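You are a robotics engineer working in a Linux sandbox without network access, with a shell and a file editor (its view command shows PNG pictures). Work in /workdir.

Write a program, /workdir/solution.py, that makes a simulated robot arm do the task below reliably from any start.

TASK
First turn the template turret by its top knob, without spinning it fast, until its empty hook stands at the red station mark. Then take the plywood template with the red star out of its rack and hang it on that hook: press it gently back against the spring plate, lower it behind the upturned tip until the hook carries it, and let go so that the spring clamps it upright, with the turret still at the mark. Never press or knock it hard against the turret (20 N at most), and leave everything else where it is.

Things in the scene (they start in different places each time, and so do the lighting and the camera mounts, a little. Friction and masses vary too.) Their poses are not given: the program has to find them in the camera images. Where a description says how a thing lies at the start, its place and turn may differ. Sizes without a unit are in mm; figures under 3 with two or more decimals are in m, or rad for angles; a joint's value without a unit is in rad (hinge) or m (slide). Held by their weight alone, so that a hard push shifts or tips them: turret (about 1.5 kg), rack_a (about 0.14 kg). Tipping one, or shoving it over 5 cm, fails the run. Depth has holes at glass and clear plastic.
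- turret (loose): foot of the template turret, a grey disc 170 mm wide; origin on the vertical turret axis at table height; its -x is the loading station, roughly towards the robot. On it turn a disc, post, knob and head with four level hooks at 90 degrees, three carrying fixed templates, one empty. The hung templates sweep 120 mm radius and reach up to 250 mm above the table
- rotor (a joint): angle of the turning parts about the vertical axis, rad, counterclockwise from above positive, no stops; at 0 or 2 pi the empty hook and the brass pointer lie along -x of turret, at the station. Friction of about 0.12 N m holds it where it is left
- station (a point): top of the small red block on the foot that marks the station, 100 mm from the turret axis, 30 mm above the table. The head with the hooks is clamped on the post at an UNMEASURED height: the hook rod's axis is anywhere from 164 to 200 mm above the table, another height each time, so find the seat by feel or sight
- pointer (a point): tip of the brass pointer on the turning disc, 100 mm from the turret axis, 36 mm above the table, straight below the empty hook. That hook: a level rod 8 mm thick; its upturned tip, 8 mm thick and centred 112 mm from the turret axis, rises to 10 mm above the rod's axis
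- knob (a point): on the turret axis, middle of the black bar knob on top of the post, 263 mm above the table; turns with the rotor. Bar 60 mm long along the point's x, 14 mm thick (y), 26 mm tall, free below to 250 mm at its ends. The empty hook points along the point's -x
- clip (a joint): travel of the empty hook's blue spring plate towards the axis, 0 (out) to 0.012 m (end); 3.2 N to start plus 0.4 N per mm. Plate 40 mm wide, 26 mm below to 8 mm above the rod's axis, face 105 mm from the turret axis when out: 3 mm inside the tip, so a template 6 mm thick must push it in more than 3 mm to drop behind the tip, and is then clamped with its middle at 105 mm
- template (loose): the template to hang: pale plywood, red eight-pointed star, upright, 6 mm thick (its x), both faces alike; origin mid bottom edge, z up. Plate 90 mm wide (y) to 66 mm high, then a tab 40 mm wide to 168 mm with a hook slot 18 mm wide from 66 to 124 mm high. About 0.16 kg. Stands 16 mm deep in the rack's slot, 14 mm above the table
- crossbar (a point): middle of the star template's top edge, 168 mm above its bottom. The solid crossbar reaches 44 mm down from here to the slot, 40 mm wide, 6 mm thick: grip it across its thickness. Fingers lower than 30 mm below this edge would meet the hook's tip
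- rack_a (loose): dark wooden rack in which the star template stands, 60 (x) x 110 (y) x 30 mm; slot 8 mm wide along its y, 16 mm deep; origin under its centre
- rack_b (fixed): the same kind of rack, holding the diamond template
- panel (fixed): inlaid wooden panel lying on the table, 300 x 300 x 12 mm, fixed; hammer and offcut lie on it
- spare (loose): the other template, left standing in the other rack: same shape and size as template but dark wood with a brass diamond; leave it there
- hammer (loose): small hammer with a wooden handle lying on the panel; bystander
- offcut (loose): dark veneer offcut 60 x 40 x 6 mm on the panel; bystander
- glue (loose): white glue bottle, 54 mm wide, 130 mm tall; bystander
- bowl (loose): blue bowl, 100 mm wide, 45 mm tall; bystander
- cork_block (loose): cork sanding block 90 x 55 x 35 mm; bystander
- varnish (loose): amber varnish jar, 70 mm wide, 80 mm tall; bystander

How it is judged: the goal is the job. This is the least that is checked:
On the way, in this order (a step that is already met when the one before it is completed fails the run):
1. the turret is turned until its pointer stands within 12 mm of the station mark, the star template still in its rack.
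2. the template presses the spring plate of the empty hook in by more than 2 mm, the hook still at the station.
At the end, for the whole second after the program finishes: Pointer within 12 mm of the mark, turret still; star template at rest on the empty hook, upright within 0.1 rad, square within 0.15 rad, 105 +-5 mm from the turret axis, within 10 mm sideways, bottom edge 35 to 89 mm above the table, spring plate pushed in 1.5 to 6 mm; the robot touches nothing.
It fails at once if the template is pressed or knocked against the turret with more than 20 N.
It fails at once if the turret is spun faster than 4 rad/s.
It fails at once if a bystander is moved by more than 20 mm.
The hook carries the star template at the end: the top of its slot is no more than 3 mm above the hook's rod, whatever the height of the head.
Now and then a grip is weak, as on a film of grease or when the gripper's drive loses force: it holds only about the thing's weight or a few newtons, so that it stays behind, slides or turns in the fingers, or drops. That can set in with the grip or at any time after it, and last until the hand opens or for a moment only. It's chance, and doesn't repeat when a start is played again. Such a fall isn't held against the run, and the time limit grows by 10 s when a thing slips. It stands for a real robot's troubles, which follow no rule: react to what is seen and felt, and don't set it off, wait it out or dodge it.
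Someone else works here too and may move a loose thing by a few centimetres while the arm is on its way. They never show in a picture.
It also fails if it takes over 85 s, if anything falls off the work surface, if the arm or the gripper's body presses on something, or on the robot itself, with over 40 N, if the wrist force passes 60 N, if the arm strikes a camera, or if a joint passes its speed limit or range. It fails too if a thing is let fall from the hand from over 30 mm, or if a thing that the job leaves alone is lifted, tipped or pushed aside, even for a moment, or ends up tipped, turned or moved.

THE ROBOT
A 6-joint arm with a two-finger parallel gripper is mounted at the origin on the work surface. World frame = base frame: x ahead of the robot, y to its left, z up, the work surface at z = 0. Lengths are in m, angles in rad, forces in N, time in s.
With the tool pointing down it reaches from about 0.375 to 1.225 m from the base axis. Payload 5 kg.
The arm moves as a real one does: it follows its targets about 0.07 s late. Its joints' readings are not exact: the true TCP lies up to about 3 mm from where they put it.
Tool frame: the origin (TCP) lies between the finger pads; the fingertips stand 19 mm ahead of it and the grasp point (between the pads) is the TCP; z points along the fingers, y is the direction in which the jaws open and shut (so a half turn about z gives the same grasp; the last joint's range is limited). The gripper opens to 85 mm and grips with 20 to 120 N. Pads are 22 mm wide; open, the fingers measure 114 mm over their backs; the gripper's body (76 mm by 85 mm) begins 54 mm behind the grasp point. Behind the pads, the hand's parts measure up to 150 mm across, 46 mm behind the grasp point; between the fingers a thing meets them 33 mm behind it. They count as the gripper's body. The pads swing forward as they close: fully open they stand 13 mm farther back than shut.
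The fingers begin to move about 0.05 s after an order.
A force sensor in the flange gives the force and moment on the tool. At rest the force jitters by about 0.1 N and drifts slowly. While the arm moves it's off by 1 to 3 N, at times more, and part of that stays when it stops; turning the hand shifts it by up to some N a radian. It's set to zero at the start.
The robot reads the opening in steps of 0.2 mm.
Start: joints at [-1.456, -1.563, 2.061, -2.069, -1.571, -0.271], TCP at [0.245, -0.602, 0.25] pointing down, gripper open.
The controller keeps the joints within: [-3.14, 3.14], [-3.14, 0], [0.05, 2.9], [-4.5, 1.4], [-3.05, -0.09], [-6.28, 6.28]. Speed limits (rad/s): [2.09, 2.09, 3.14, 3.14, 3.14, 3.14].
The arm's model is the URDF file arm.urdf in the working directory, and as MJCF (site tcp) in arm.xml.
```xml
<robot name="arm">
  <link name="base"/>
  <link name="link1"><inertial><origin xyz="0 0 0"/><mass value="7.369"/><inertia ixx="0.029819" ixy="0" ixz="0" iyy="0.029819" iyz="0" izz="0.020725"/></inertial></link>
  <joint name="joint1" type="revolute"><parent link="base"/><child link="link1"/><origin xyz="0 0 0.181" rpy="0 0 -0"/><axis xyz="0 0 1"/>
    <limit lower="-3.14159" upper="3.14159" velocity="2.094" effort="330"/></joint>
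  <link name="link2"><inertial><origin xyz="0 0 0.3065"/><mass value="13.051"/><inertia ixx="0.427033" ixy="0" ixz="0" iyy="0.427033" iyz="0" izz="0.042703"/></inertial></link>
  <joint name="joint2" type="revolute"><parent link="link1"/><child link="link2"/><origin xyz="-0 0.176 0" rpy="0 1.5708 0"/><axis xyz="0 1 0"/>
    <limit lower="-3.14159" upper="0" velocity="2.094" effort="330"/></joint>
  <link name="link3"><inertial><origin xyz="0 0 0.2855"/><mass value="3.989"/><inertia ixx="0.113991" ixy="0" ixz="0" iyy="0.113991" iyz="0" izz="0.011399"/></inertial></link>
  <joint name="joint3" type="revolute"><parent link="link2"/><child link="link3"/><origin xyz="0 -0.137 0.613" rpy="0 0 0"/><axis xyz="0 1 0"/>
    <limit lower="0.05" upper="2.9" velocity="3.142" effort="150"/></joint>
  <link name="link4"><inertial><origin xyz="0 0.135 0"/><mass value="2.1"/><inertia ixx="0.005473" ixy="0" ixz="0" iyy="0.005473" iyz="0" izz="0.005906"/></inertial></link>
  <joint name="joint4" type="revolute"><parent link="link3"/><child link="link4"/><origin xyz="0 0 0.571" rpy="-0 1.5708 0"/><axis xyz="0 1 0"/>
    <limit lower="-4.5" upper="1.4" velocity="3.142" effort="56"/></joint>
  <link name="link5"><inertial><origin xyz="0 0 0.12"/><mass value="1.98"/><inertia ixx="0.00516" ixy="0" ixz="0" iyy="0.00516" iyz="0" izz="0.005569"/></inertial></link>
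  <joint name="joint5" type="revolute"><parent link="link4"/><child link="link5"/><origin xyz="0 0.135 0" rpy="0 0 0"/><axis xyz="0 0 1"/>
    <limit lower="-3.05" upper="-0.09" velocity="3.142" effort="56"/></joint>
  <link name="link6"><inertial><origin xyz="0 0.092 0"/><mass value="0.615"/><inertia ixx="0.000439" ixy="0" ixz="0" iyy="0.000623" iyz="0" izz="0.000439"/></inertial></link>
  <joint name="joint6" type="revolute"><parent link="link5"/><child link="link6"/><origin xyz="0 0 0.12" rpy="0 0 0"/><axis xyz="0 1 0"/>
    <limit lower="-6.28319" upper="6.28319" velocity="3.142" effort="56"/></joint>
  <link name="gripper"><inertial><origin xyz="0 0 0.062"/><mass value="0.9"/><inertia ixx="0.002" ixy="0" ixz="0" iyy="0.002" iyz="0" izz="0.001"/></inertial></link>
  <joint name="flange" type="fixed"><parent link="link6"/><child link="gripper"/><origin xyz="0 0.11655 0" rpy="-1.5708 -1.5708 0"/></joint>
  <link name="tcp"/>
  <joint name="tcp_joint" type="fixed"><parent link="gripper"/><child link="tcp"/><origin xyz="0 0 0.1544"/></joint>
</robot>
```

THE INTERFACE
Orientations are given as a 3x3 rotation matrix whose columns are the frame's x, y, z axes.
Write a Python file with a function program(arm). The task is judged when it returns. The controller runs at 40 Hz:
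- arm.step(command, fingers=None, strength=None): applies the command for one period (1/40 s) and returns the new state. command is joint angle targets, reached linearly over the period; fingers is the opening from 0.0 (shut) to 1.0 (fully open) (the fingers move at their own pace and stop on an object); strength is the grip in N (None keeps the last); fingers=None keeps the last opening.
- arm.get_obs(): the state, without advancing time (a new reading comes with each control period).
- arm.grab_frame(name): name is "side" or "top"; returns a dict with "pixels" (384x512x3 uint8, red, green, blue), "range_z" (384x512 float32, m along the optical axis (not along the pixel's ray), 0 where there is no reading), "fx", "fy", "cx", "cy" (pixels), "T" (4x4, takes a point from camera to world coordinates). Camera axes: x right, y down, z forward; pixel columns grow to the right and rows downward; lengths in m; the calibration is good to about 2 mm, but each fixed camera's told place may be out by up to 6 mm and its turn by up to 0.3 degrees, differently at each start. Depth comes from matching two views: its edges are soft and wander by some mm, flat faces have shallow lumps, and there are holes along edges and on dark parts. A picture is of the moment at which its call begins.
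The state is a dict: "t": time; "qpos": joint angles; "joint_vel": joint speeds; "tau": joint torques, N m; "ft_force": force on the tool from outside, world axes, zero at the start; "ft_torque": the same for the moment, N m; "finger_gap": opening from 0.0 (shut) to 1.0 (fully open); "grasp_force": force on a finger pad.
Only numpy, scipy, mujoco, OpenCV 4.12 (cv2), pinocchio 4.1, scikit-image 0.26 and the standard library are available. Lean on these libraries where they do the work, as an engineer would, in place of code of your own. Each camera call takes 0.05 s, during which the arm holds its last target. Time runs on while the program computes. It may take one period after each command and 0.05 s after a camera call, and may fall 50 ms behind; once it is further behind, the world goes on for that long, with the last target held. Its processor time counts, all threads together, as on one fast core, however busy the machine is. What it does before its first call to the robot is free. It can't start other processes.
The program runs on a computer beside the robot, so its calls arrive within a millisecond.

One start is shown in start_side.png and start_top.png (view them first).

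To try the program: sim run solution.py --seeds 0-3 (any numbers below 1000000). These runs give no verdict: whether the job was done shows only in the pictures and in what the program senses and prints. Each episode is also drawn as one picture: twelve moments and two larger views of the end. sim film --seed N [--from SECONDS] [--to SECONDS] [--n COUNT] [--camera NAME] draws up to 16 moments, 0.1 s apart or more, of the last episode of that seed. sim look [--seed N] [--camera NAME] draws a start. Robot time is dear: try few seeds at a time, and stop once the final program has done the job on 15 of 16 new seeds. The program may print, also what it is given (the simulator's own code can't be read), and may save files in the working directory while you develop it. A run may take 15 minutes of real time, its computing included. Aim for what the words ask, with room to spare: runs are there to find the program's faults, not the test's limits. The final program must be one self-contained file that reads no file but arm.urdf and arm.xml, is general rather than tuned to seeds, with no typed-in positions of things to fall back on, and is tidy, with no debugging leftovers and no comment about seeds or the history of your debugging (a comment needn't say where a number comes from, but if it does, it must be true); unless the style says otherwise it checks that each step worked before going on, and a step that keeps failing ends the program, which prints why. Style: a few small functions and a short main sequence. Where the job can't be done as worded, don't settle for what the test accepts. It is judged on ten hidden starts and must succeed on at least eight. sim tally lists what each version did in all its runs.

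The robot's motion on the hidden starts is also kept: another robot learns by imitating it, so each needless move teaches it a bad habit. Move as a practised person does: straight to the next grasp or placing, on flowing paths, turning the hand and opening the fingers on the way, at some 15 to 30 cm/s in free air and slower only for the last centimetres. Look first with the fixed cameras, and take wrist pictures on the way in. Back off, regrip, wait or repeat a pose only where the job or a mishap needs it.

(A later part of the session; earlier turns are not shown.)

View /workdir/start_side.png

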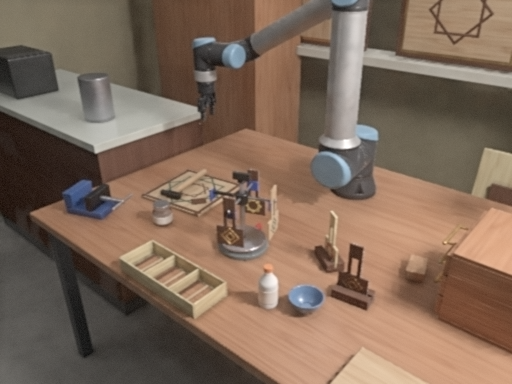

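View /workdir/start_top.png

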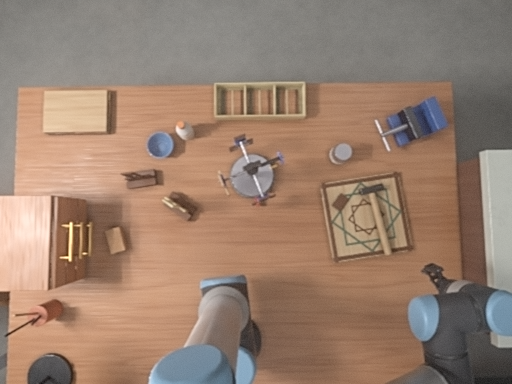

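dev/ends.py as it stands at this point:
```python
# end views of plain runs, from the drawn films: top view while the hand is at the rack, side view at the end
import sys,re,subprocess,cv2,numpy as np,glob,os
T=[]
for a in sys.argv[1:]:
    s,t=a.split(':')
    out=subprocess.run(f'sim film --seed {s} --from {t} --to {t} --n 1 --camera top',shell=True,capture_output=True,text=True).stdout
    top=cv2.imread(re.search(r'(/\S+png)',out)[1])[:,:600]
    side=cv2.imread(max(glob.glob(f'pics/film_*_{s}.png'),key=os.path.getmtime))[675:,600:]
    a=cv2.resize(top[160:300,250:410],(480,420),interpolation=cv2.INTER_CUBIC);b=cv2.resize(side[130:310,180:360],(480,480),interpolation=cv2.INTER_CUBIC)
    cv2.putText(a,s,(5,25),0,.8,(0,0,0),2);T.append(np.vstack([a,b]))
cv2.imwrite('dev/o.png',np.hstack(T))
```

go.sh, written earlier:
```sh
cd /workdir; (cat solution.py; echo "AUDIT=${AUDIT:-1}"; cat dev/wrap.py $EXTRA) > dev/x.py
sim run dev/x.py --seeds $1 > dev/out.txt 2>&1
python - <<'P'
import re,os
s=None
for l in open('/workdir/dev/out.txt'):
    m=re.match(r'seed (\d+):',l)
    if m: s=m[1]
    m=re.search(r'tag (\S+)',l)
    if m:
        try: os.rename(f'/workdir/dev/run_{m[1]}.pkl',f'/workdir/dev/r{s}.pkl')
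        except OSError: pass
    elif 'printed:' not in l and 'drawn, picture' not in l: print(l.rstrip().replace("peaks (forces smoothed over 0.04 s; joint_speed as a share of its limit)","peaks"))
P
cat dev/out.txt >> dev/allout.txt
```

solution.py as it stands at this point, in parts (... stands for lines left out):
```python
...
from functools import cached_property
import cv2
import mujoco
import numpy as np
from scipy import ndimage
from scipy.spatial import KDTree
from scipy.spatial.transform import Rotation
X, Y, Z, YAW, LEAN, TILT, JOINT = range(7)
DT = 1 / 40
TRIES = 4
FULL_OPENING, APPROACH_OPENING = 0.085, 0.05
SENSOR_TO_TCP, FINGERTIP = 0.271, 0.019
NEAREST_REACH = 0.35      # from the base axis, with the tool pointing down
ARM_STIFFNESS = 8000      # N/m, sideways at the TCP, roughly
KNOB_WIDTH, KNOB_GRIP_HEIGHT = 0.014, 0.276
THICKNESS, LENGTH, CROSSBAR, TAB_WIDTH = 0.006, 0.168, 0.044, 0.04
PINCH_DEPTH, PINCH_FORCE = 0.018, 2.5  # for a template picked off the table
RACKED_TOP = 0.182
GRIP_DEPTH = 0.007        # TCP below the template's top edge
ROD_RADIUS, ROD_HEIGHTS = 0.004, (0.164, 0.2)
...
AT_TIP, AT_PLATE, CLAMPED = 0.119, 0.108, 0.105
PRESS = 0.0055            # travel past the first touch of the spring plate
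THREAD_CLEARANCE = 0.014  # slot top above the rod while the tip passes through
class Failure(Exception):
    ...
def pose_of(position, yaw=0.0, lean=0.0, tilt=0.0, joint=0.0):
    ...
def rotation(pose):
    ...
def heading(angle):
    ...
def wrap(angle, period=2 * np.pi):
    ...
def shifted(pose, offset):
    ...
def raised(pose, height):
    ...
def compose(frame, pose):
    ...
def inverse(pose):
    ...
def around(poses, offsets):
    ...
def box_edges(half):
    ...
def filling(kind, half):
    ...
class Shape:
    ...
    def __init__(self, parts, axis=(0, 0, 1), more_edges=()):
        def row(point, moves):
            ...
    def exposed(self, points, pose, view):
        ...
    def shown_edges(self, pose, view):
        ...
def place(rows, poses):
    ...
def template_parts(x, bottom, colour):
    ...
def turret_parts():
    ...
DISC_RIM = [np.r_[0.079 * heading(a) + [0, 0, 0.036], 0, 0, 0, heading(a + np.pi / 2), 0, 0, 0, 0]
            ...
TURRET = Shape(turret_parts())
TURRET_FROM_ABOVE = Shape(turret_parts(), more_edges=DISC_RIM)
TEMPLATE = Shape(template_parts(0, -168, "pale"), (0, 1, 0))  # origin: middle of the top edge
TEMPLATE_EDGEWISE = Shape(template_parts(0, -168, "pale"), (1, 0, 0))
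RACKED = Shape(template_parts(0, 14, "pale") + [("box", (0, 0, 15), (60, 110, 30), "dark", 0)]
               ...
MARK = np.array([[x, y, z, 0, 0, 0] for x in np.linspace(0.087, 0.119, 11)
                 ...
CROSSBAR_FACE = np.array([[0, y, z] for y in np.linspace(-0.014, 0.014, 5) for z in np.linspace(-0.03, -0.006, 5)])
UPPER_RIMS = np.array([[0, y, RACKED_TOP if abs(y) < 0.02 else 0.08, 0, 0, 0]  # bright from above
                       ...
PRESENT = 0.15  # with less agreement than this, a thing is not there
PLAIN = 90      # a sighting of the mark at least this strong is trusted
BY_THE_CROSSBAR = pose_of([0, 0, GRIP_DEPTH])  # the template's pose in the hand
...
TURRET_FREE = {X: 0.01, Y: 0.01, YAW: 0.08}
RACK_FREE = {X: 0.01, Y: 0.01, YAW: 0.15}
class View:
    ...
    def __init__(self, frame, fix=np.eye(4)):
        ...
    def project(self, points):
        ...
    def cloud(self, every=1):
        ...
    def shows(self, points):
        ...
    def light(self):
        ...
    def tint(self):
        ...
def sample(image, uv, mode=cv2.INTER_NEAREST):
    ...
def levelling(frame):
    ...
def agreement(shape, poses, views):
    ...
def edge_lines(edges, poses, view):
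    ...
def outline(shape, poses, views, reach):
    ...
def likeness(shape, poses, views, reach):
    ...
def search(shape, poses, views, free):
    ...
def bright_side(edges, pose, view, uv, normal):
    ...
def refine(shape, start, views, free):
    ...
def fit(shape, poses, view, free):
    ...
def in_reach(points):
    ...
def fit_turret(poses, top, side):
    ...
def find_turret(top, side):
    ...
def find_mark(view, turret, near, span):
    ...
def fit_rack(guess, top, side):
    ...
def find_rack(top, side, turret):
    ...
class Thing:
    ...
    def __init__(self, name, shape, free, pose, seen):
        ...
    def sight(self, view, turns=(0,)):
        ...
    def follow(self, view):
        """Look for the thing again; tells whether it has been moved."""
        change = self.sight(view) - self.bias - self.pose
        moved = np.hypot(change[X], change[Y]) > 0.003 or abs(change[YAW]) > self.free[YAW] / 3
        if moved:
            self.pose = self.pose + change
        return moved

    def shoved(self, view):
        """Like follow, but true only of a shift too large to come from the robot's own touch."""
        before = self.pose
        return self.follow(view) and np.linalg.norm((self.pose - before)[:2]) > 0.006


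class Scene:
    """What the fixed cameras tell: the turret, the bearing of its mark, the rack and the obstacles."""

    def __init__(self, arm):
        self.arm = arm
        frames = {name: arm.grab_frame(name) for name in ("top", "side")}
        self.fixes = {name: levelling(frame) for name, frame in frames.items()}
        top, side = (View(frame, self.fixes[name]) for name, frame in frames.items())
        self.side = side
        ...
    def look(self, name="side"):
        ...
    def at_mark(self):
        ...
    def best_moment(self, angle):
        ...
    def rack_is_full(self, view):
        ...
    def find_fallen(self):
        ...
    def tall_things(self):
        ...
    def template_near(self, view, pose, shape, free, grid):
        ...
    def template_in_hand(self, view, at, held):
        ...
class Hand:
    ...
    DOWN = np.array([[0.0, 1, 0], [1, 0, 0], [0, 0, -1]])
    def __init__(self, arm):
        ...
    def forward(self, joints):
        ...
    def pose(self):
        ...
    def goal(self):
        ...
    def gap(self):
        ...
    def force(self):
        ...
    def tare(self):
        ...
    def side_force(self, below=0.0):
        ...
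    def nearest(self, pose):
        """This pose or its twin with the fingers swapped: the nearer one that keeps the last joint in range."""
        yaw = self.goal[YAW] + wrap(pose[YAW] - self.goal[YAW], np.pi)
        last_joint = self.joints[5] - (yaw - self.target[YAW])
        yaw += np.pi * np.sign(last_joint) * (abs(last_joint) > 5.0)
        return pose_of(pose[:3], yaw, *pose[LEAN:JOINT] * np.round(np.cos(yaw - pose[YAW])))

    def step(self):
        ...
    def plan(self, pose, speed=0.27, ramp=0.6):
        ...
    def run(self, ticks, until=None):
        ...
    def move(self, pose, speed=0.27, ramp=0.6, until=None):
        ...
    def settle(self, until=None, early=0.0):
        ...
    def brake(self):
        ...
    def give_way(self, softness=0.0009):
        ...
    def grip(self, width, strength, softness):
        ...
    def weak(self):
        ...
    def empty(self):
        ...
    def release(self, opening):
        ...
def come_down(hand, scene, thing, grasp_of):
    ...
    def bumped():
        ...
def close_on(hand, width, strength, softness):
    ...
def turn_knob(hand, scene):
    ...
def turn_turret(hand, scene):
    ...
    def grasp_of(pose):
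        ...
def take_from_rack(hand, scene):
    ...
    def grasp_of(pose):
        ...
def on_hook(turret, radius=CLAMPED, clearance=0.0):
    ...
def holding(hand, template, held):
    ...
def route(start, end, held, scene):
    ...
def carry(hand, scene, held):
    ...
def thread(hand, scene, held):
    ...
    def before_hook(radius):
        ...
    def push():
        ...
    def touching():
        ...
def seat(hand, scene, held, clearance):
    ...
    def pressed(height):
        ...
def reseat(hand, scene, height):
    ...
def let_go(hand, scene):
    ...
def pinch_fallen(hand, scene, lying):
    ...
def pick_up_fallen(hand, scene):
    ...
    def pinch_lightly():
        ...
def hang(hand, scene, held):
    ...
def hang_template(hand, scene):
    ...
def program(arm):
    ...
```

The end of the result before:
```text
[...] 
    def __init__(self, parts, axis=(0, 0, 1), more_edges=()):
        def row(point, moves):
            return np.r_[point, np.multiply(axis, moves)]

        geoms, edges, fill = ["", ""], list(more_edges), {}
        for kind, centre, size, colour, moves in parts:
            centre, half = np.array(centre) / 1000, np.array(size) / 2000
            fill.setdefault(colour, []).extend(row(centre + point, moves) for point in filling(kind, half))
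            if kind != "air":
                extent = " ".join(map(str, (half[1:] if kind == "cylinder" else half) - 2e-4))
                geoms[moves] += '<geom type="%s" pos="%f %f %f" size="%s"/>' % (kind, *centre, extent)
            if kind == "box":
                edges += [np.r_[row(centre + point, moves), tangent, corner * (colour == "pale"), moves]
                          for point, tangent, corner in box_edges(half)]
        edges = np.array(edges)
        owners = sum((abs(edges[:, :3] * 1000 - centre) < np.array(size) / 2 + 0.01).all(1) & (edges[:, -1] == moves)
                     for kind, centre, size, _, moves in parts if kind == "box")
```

```bash
cd /workdir && sed -i 's|> self.free\[YAW\] / 3|> self.free[YAW] / 2|' solution.py && grep -c 'free\[YAW\] / 2' solution.py; md5sum solution.py; sim run solution.py --seeds 500-503 | tee dev/final.txt | grep -v drawn; sim tally | tail -1; python dev/ends.py 500:11.8 501:11.8 502:11.8 503:11.8
```

View /workdir/dev/o.png

```text
1
df14a5bcb43075888b24de0d6ae277bd  solution.py
seed 500: ran (21.07 s, 0.42 s of it while the program computed)
  peaks (forces smoothed over 0.04 s; joint_speed as a share of its limit): {'wrist_N': 9.35, 'joint_speed': 0.47}
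seed 501: ran (19.7 s, 0.5 s of it while the program computed)
  peaks (forces smoothed over 0.04 s; joint_speed as a share of its limit): {'wrist_N': 9.58, 'joint_speed': 0.47}
seed 502: ran (19.67 s, 0.42 s of it while the program computed)
  peaks (forces smoothed over 0.04 s; joint_speed as a share of its limit): {'wrist_N': 9.04, 'joint_speed': 0.66}; upsets: ['turret was moved 20 mm at 13.9 s']
seed 503: ran (20.27 s, 0.47 s of it while the program computed)
  peaks (forces smoothed over 0.04 s; joint_speed as a share of its limit): {'wrist_N': 8.93, 'joint_speed': 0.47}
4 run
version 21, solution.py as it stands: 4 runs, on seeds 500-503; peak wrist force 10 N, highest fall 0 mm, largest shift of a thing to be left alone 1 mm
```

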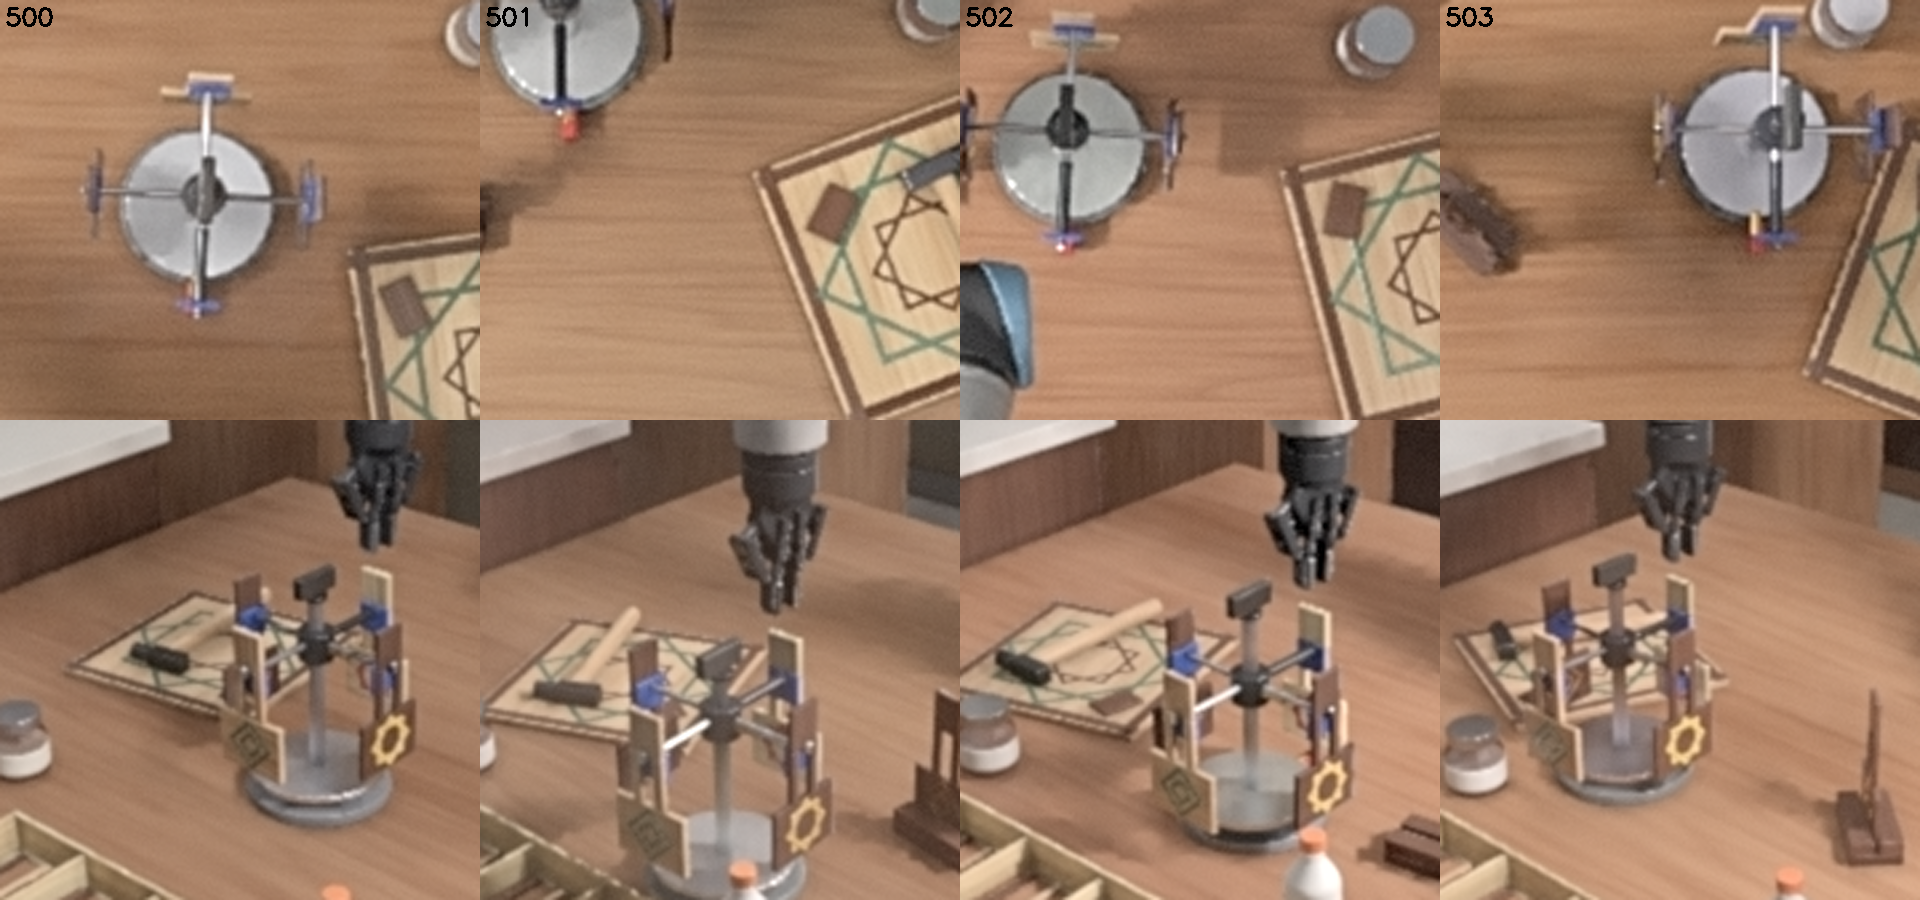

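```bash
cd /workdir && sim run solution.py --seeds 504-507 | tee -a dev/final.txt | grep -v drawn; sim tally | tail -1; python dev/ends.py 504:11.8 505:11.8 506:11.8 507:11.8
```

View /workdir/dev/o.png

```text
seed 504: ran (19.68 s, 0.41 s of it while the program computed)
  peaks (forces smoothed over 0.04 s; joint_speed as a share of its limit): {'wrist_N': 8.29, 'joint_speed': 0.48}
seed 505: ran (20.05 s, 0.45 s of it while the program computed)
  peaks (forces smoothed over 0.04 s; joint_speed as a share of its limit): {'wrist_N': 8.56, 'joint_speed': 0.47}
seed 506: ran (25.28 s, 0.48 s of it while the program computed)
  peaks (forces smoothed over 0.04 s; joint_speed as a share of its limit): {'wrist_N': 8.39, 'joint_speed': 0.48}
seed 507: ran (20.46 s, 0.46 s of it while the program computed)
  peaks (forces smoothed over 0.04 s; joint_speed as a share of its limit): {'wrist_N': 8.92, 'joint_speed': 0.58}
4 run
version 21, solution.py as it stands: 8 runs, on seeds 500-507; peak wrist force 10 N, highest fall 0 mm, largest shift of a thing to be left alone 1 mm
```

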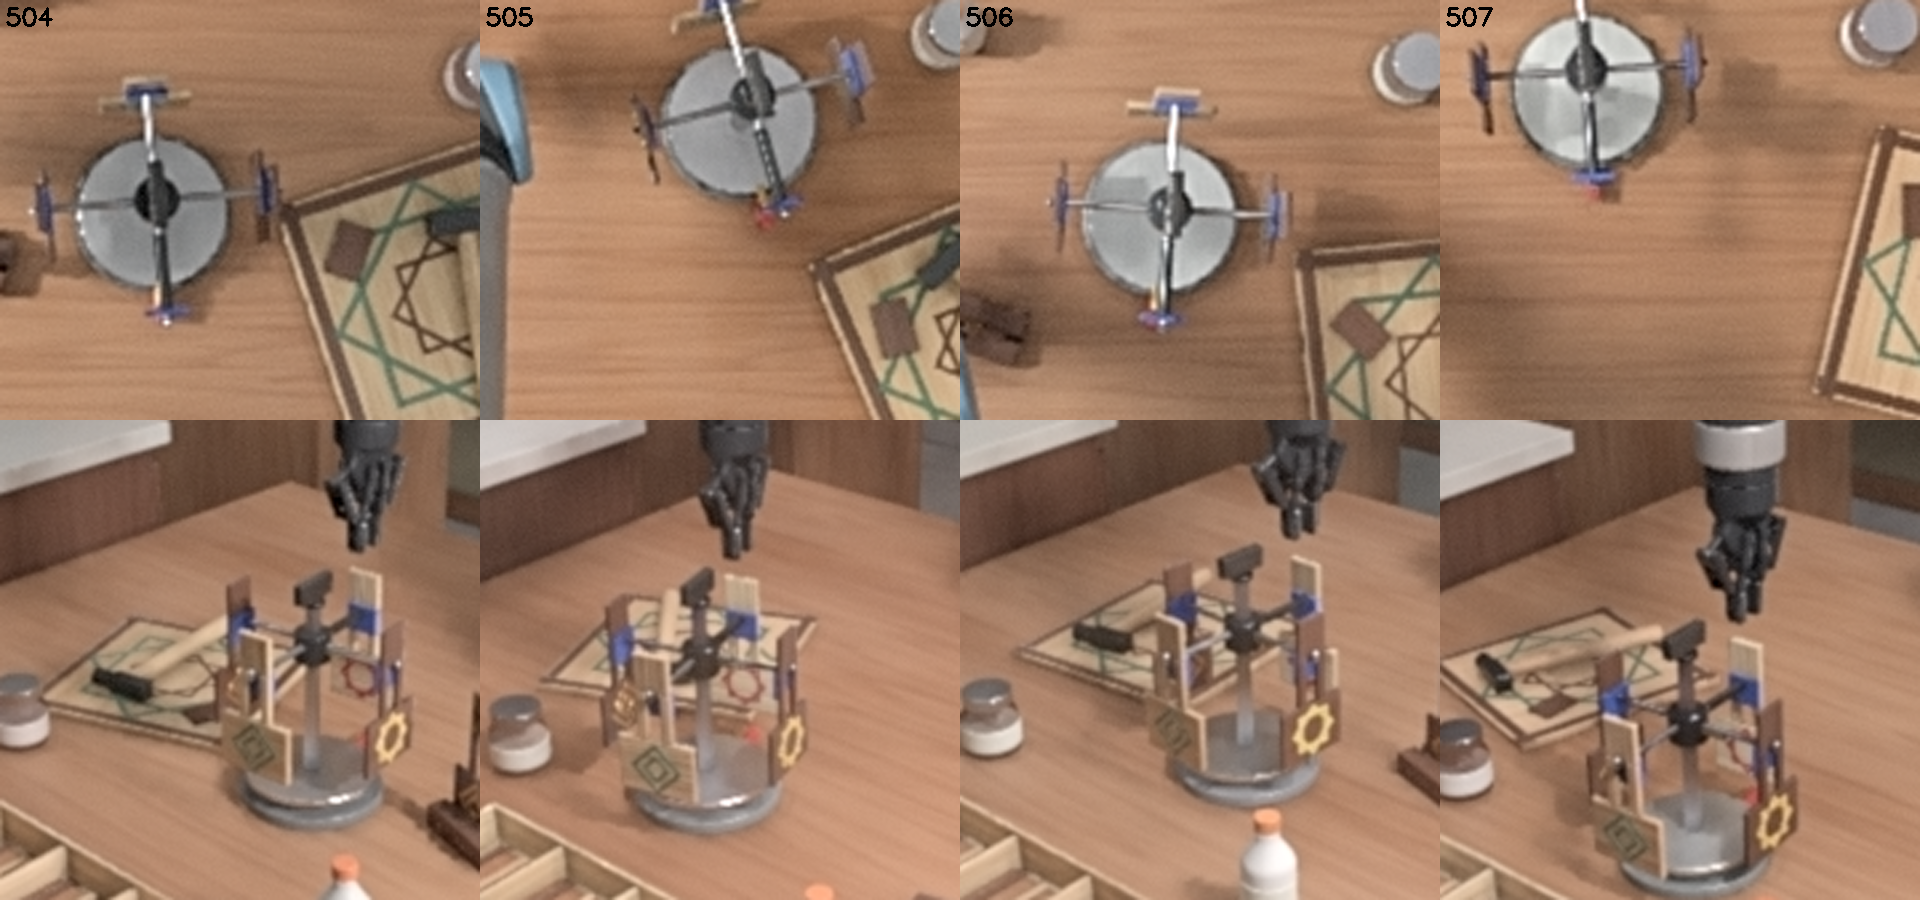

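```bash
cd /workdir && sim run solution.py --seeds 508-511 | tee -a dev/final.txt | grep -v drawn; sim tally | tail -1; python dev/ends.py 508:11.8 509:11.8 510:11.8 511:11.8; f=$(sim film --seed 506 --from 10 --to 25 --n 16 --camera side | grep -o '/.*png'); python -c "
import cv2;im=cv2.imread('$f');cv2.imwrite('dev/o1.png',cv2.resize(im,None,fx=1.5,fy=1.5,interpolation=cv2.INTER_CUBIC))"
```

View /workdir/dev/o.png

View /workdir/dev/o1.png

```text
seed 508: ran (18.54 s, 0.49 s of it while the program computed)
  peaks (forces smoothed over 0.04 s; joint_speed as a share of its limit): {'wrist_N': 10.22, 'joint_speed': 0.47}
seed 509: ran (18.98 s, 0.38 s of it while the program computed)
  peaks (forces smoothed over 0.04 s; joint_speed as a share of its limit): {'wrist_N': 8.27, 'joint_speed': 0.47}
seed 510: ran (19.47 s, 0.5 s of it while the program computed)
  peaks (forces smoothed over 0.04 s; joint_speed as a share of its limit): {'wrist_N': 9.83, 'joint_speed': 0.47}
seed 511: ran (21.82 s, 0.45 s of it while the program computed)
  peaks (forces smoothed over 0.04 s; joint_speed as a share of its limit): {'wrist_N': 8.81, 'joint_speed': 0.47}
4 run
version 21, solution.py as it stands: 12 runs, on seeds 500-511; peak wrist force 10 N, highest fall 0 mm, largest shift of a thing to be left alone 1 mm
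```

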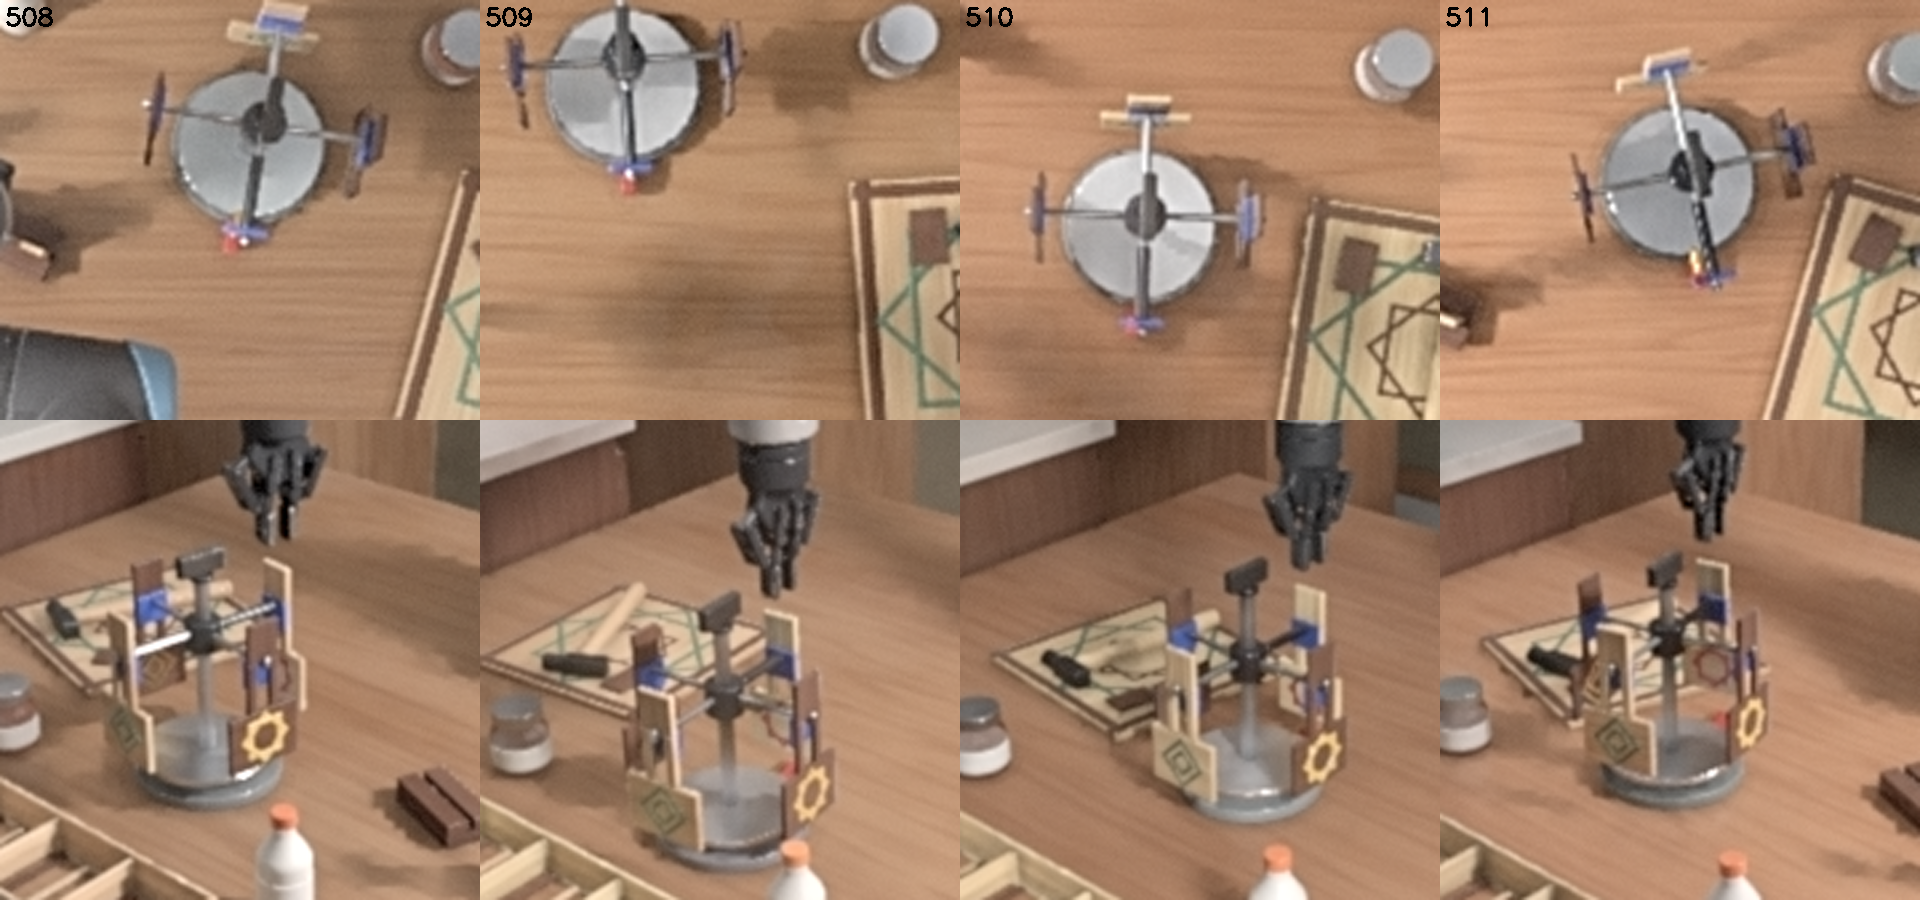

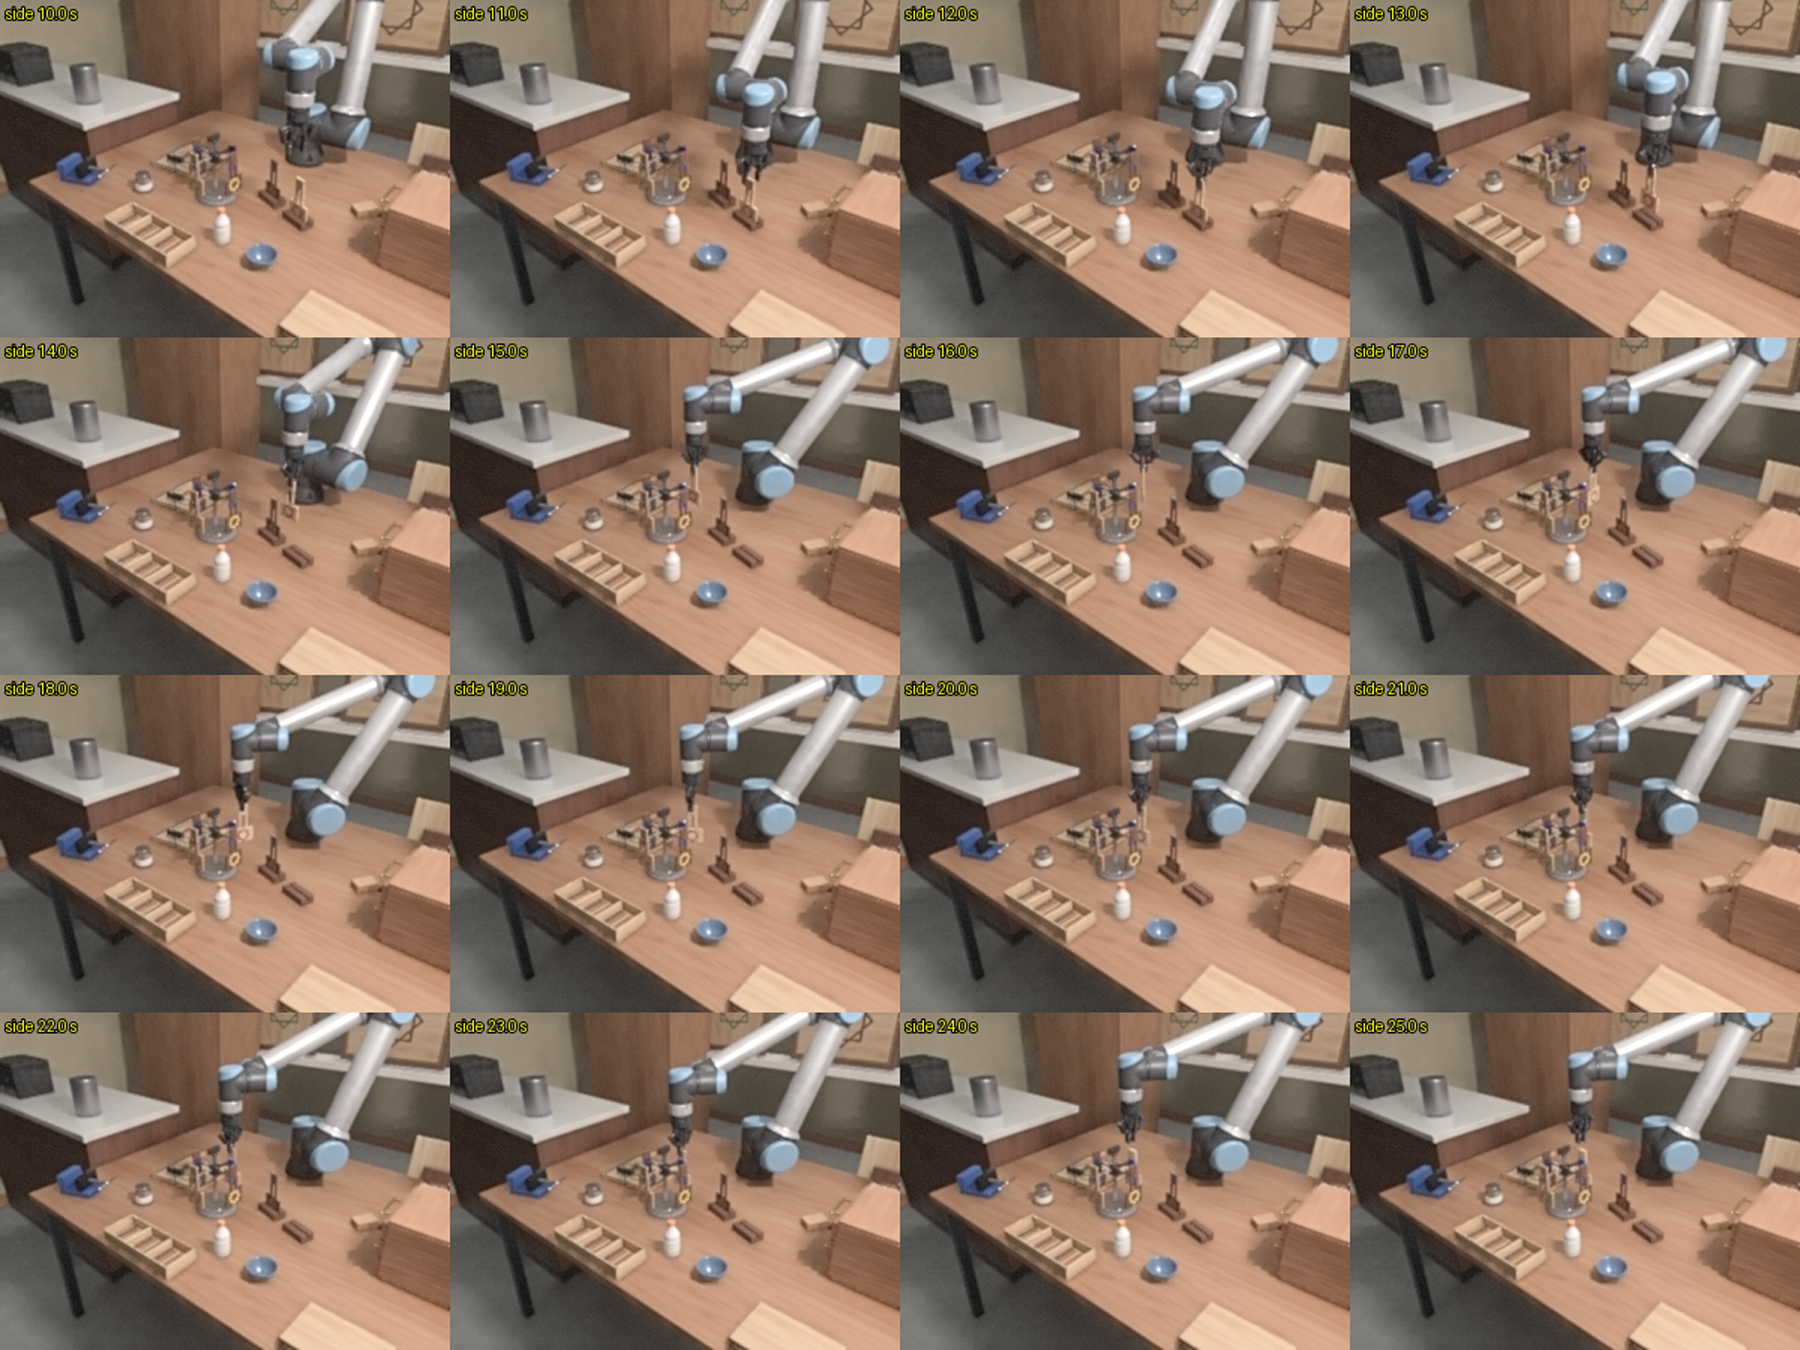

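```bash
cd /workdir && python - <<'E'
s=open('solution.py').read()
a='''        last_joint = self.joints[5] - (yaw - self.target[YAW])
        yaw += np.pi * np.sign(last_joint) * (abs(last_joint) > 5.0)
'''
b='''        swing = np.arctan2(pose[Y], pose[X]) - np.arctan2(self.target[Y], self.target[X])
        last_joint = self.joints[5] + swing - (yaw - self.target[YAW])
        limit = 5.3 if np.linalg.norm((pose - self.goal)[:2]) > 0.12 else 6.2  # a long move leaves room for corrections
        yaw += np.pi * np.sign(last_joint) * (abs(last_joint) > limit)
'''
assert s.count(a)==1
open('solution.py','w').write(s.replace(a,b))
E
awk 'length>120' solution.py; bash dev/go.sh 506,511; python - <<'E'
import pickle,numpy as np,glob
for s in [506,511,412,10,15,24,31,326,329]:
    L=pickle.load(open(f'/workdir/dev/r{s}.pkl','rb'))['log'];q=np.array([l[0]['qpos'] for l in L]);print(s,q[::40,5].round(1).tolist())
E
```

```text
seed 506: ran (22.47 s, 0.38 s of it while the program computed)
  peaks: {'wrist_N': 9.83, 'joint_speed': 0.48}
     0.00 mark 3.059 (near 2.939) 131
    turret [ 530.1 -109.    82.6  182.8] bias [ 2.7 -0.6 12.3  0. ] turn 2.99 rack [ 480.8  257.4 -323.1    0. ] bias [ 1.  -1.4 -6.2  0. ]
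     5.22 grip True gap 13.1 F 31
     7.90 axis-est [2.6 3.1] hand-axis [ 2.7 -0.1]
     7.95 sight turret [  1.   -0.4 -20.3   0. ]
    11.18 mark 2.971 (near 3.078) 13
    11.18 at_mark True -0.0 mm
    12.28 grip True gap 4.7 F 59
    12.68 route [array([410.6, 232.4, 226.7]), array([339.8, 203.7, 230.4]), array([358.2, -93.6, 237.8])]
    14.97 template_near [-0.   2.4 -0.1 -0.  -6.9]
    14.97 template_near [ 0.  -0.6  0.1  0.   0. ]
    16.35 thread True radius 107.0
    18.02 seat True dz -0.1 [-7.2  1.2 10.3]
    18.93 template_near [0.  0.8 1.2 0.  0. ]
    18.93 END
    audit top-robot [ 0.3 -0.1  2.5]
seed 511: ran (21.17 s, 0.44 s of it while the program computed)
  peaks: {'wrist_N': 8.86, 'joint_speed': 0.47}
     0.00 mark 3.338 (near 2.866) 174
    turret [ 550.3 -153.7  475.2  185.5] bias [ 3.2  3.7 -3.9  0. ] turn 2.86 rack [ 423.   123.4 -413.5    0. ] bias [  1.7   1.9 -13.4   0. ]
     3.12 sight turret [-1.5 -2.5 22.4  0. ]
     3.92 sight turret [-1.1 -2.3 25.7  0. ]
     5.19 grip True gap 13.1 F 31
     7.79 axis-est [-1.6  1.7] hand-axis [-0.9 -0.2]
     7.84 sight turret [ 1.3 -2.4  4.2  0. ]
    10.84 mark 3.191 (near 3.342) 25
    10.84 at_mark True -0.0 mm
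    11.74 grip True gap 4.7 F 59
    12.17 route [array([410.2,  47.5, 227.4]), array([399.1, -30.2, 231.7]), array([ 377. , -185.5,  240.5])]
    13.97 template_near [-0.   4.3  2.2  0.  -4.6]
    13.97 template_near [ 0.  -0.3 -0.1  0.   0. ]
    15.34 sight turret [-2.4 -1.  22.4  0. ]
    15.34 thread True radius 107.0
    16.87 seat True dz 0.9 [-8.2 -0.   8.8]
    17.77 template_near [-0.   0.4  2.   0.   0. ]
    17.77 END
    audit top-robot [ 0.3  0.1 14.4]
2 run
506 [-0.3, -0.5, -0.6, -0.6, -0.6, -0.7, -2.1, -3.5, -3.6, -4.1, -4.2, -4.2, -4.2, -4.6, -5.3, -5.3, -5.3, -5.3, -5.3, -5.4, -6.0]
511 [-0.3, 0.4, 1.6, 2.1, 2.1, 1.9, 0.5, -0.8, -0.9, -1.3, -1.3, -1.3, -1.7, -2.6, -2.5, -2.5, -2.5, -2.5, -2.8]
412 [-0.3, 0.4, 1.6, 2.3, 2.3, 2.3, 1.0, -0.3, -0.5, -1.2, -1.2, -1.2, -1.7, -1.9, -1.9, -1.9, -1.9, -2.1, -2.7]
10 [-0.3, -0.3, -0.3, -0.2, -0.2, 0.1, 1.6, 2.9, 3.2, 4.5, 4.5, 4.5, 4.5, 4.4, 4.4, 4.4, 4.4, 4.4, 3.7]
15 [-0.3, -0.4, -0.4, -0.3, -0.3, -0.7, -2.2, -3.2, -3.0, -2.0, -1.9, -1.9, -1.8, -1.7, -1.7, -1.7, -1.7, -1.7, -1.7, -2.3]
Traceback (most recent call last):
  File "<stdin>", line 3, in <module>
ModuleNotFoundError: No module named 'program'
```

```bash
cd /workdir && python - <<'E'
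s=open('solution.py').read()
i=s.index('\n    def shoved(self');j=s.index('\n\nclass Scene')
s=s[:i]+s[j:]
assert s.count('.shoved(')==2 and s.count('change[Y]) > 0.003')==1
s=s.replace('.shoved(','.follow(').replace('change[Y]) > 0.003','change[Y]) > 0.006')
open('solution.py','w').write(s)
E
sed -n '/^class Thing/,/^class Scene/p' solution.py; md5sum solution.py; sim run solution.py --seeds 600-603 | tee dev/final.txt | grep -v drawn; sim tally | tail -1; python dev/ends.py 600:11.8 601:11.8 602:11.8 603:11.8
```

View /workdir/dev/o.png

```text
class Thing:
    """A thing on the table: its pose for the robot, and how much the side camera's fit differs from that."""

    def __init__(self, name, shape, free, pose, seen):
        self.name, self.shape, self.free, self.pose, self.bias = name, shape, free, pose, seen - pose

    def sight(self, view, turns=(0,)):
        """The side camera's fit: where it was, or some centimetres around, or over the given turns."""
        known, grid = self.pose + self.bias, np.arange(-0.072, 0.073, 0.012) if len(turns) == 1 else [0]
        found = search(self.shape, around(known, {X: grid, Y: grid, YAW: turns}), [view], self.free)[0]
        fits = [refine(self.shape, start, [view], self.free) for start in (known, found)]
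        pose = max(fits, key=lambda option: likeness(self.shape, option[None], [view], 0.8))
        if agreement(self.shape, pose[None], [view]) < PRESENT:
            raise Failure(f"lost sight of the {self.name}")
        return refine(self.shape, pose, [view], self.free)

    def follow(self, view):
        """Look for the thing again; tells whether it has been moved."""
        change = self.sight(view) - self.bias - self.pose
        moved = np.hypot(change[X], change[Y]) > 0.006 or abs(change[YAW]) > self.free[YAW] / 2
        if moved:
            self.pose = self.pose + change
        return moved


class Scene:
86ef89e9be156e8dfd19483d24bf53a9  solution.py
seed 600: ran (20.11 s, 0.41 s of it while the program computed)
  peaks (forces smoothed over 0.04 s; joint_speed as a share of its limit): {'wrist_N': 9.15, 'joint_speed': 0.47}
seed 601: ran (18.22 s, 0.45 s of it while the program computed)
  peaks (forces smoothed over 0.04 s; joint_speed as a share of its limit): {'wrist_N': 8.76, 'joint_speed': 0.51}
seed 602: ran (19.55 s, 0.53 s of it while the program computed)
  peaks (forces smoothed over 0.04 s; joint_speed as a share of its limit): {'wrist_N': 9.92, 'joint_speed': 0.47}
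seed 603: ran (19.02 s, 0.53 s of it while the program computed)
  peaks (forces smoothed over 0.04 s; joint_speed as a share of its limit): {'wrist_N': 10.53, 'joint_speed': 0.46}
4 run
version 23, solution.py as it stands: 4 runs, on seeds 600-603; peak wrist force 10 N, highest fall 0 mm, largest shift of a thing to be left alone 1 mm
```

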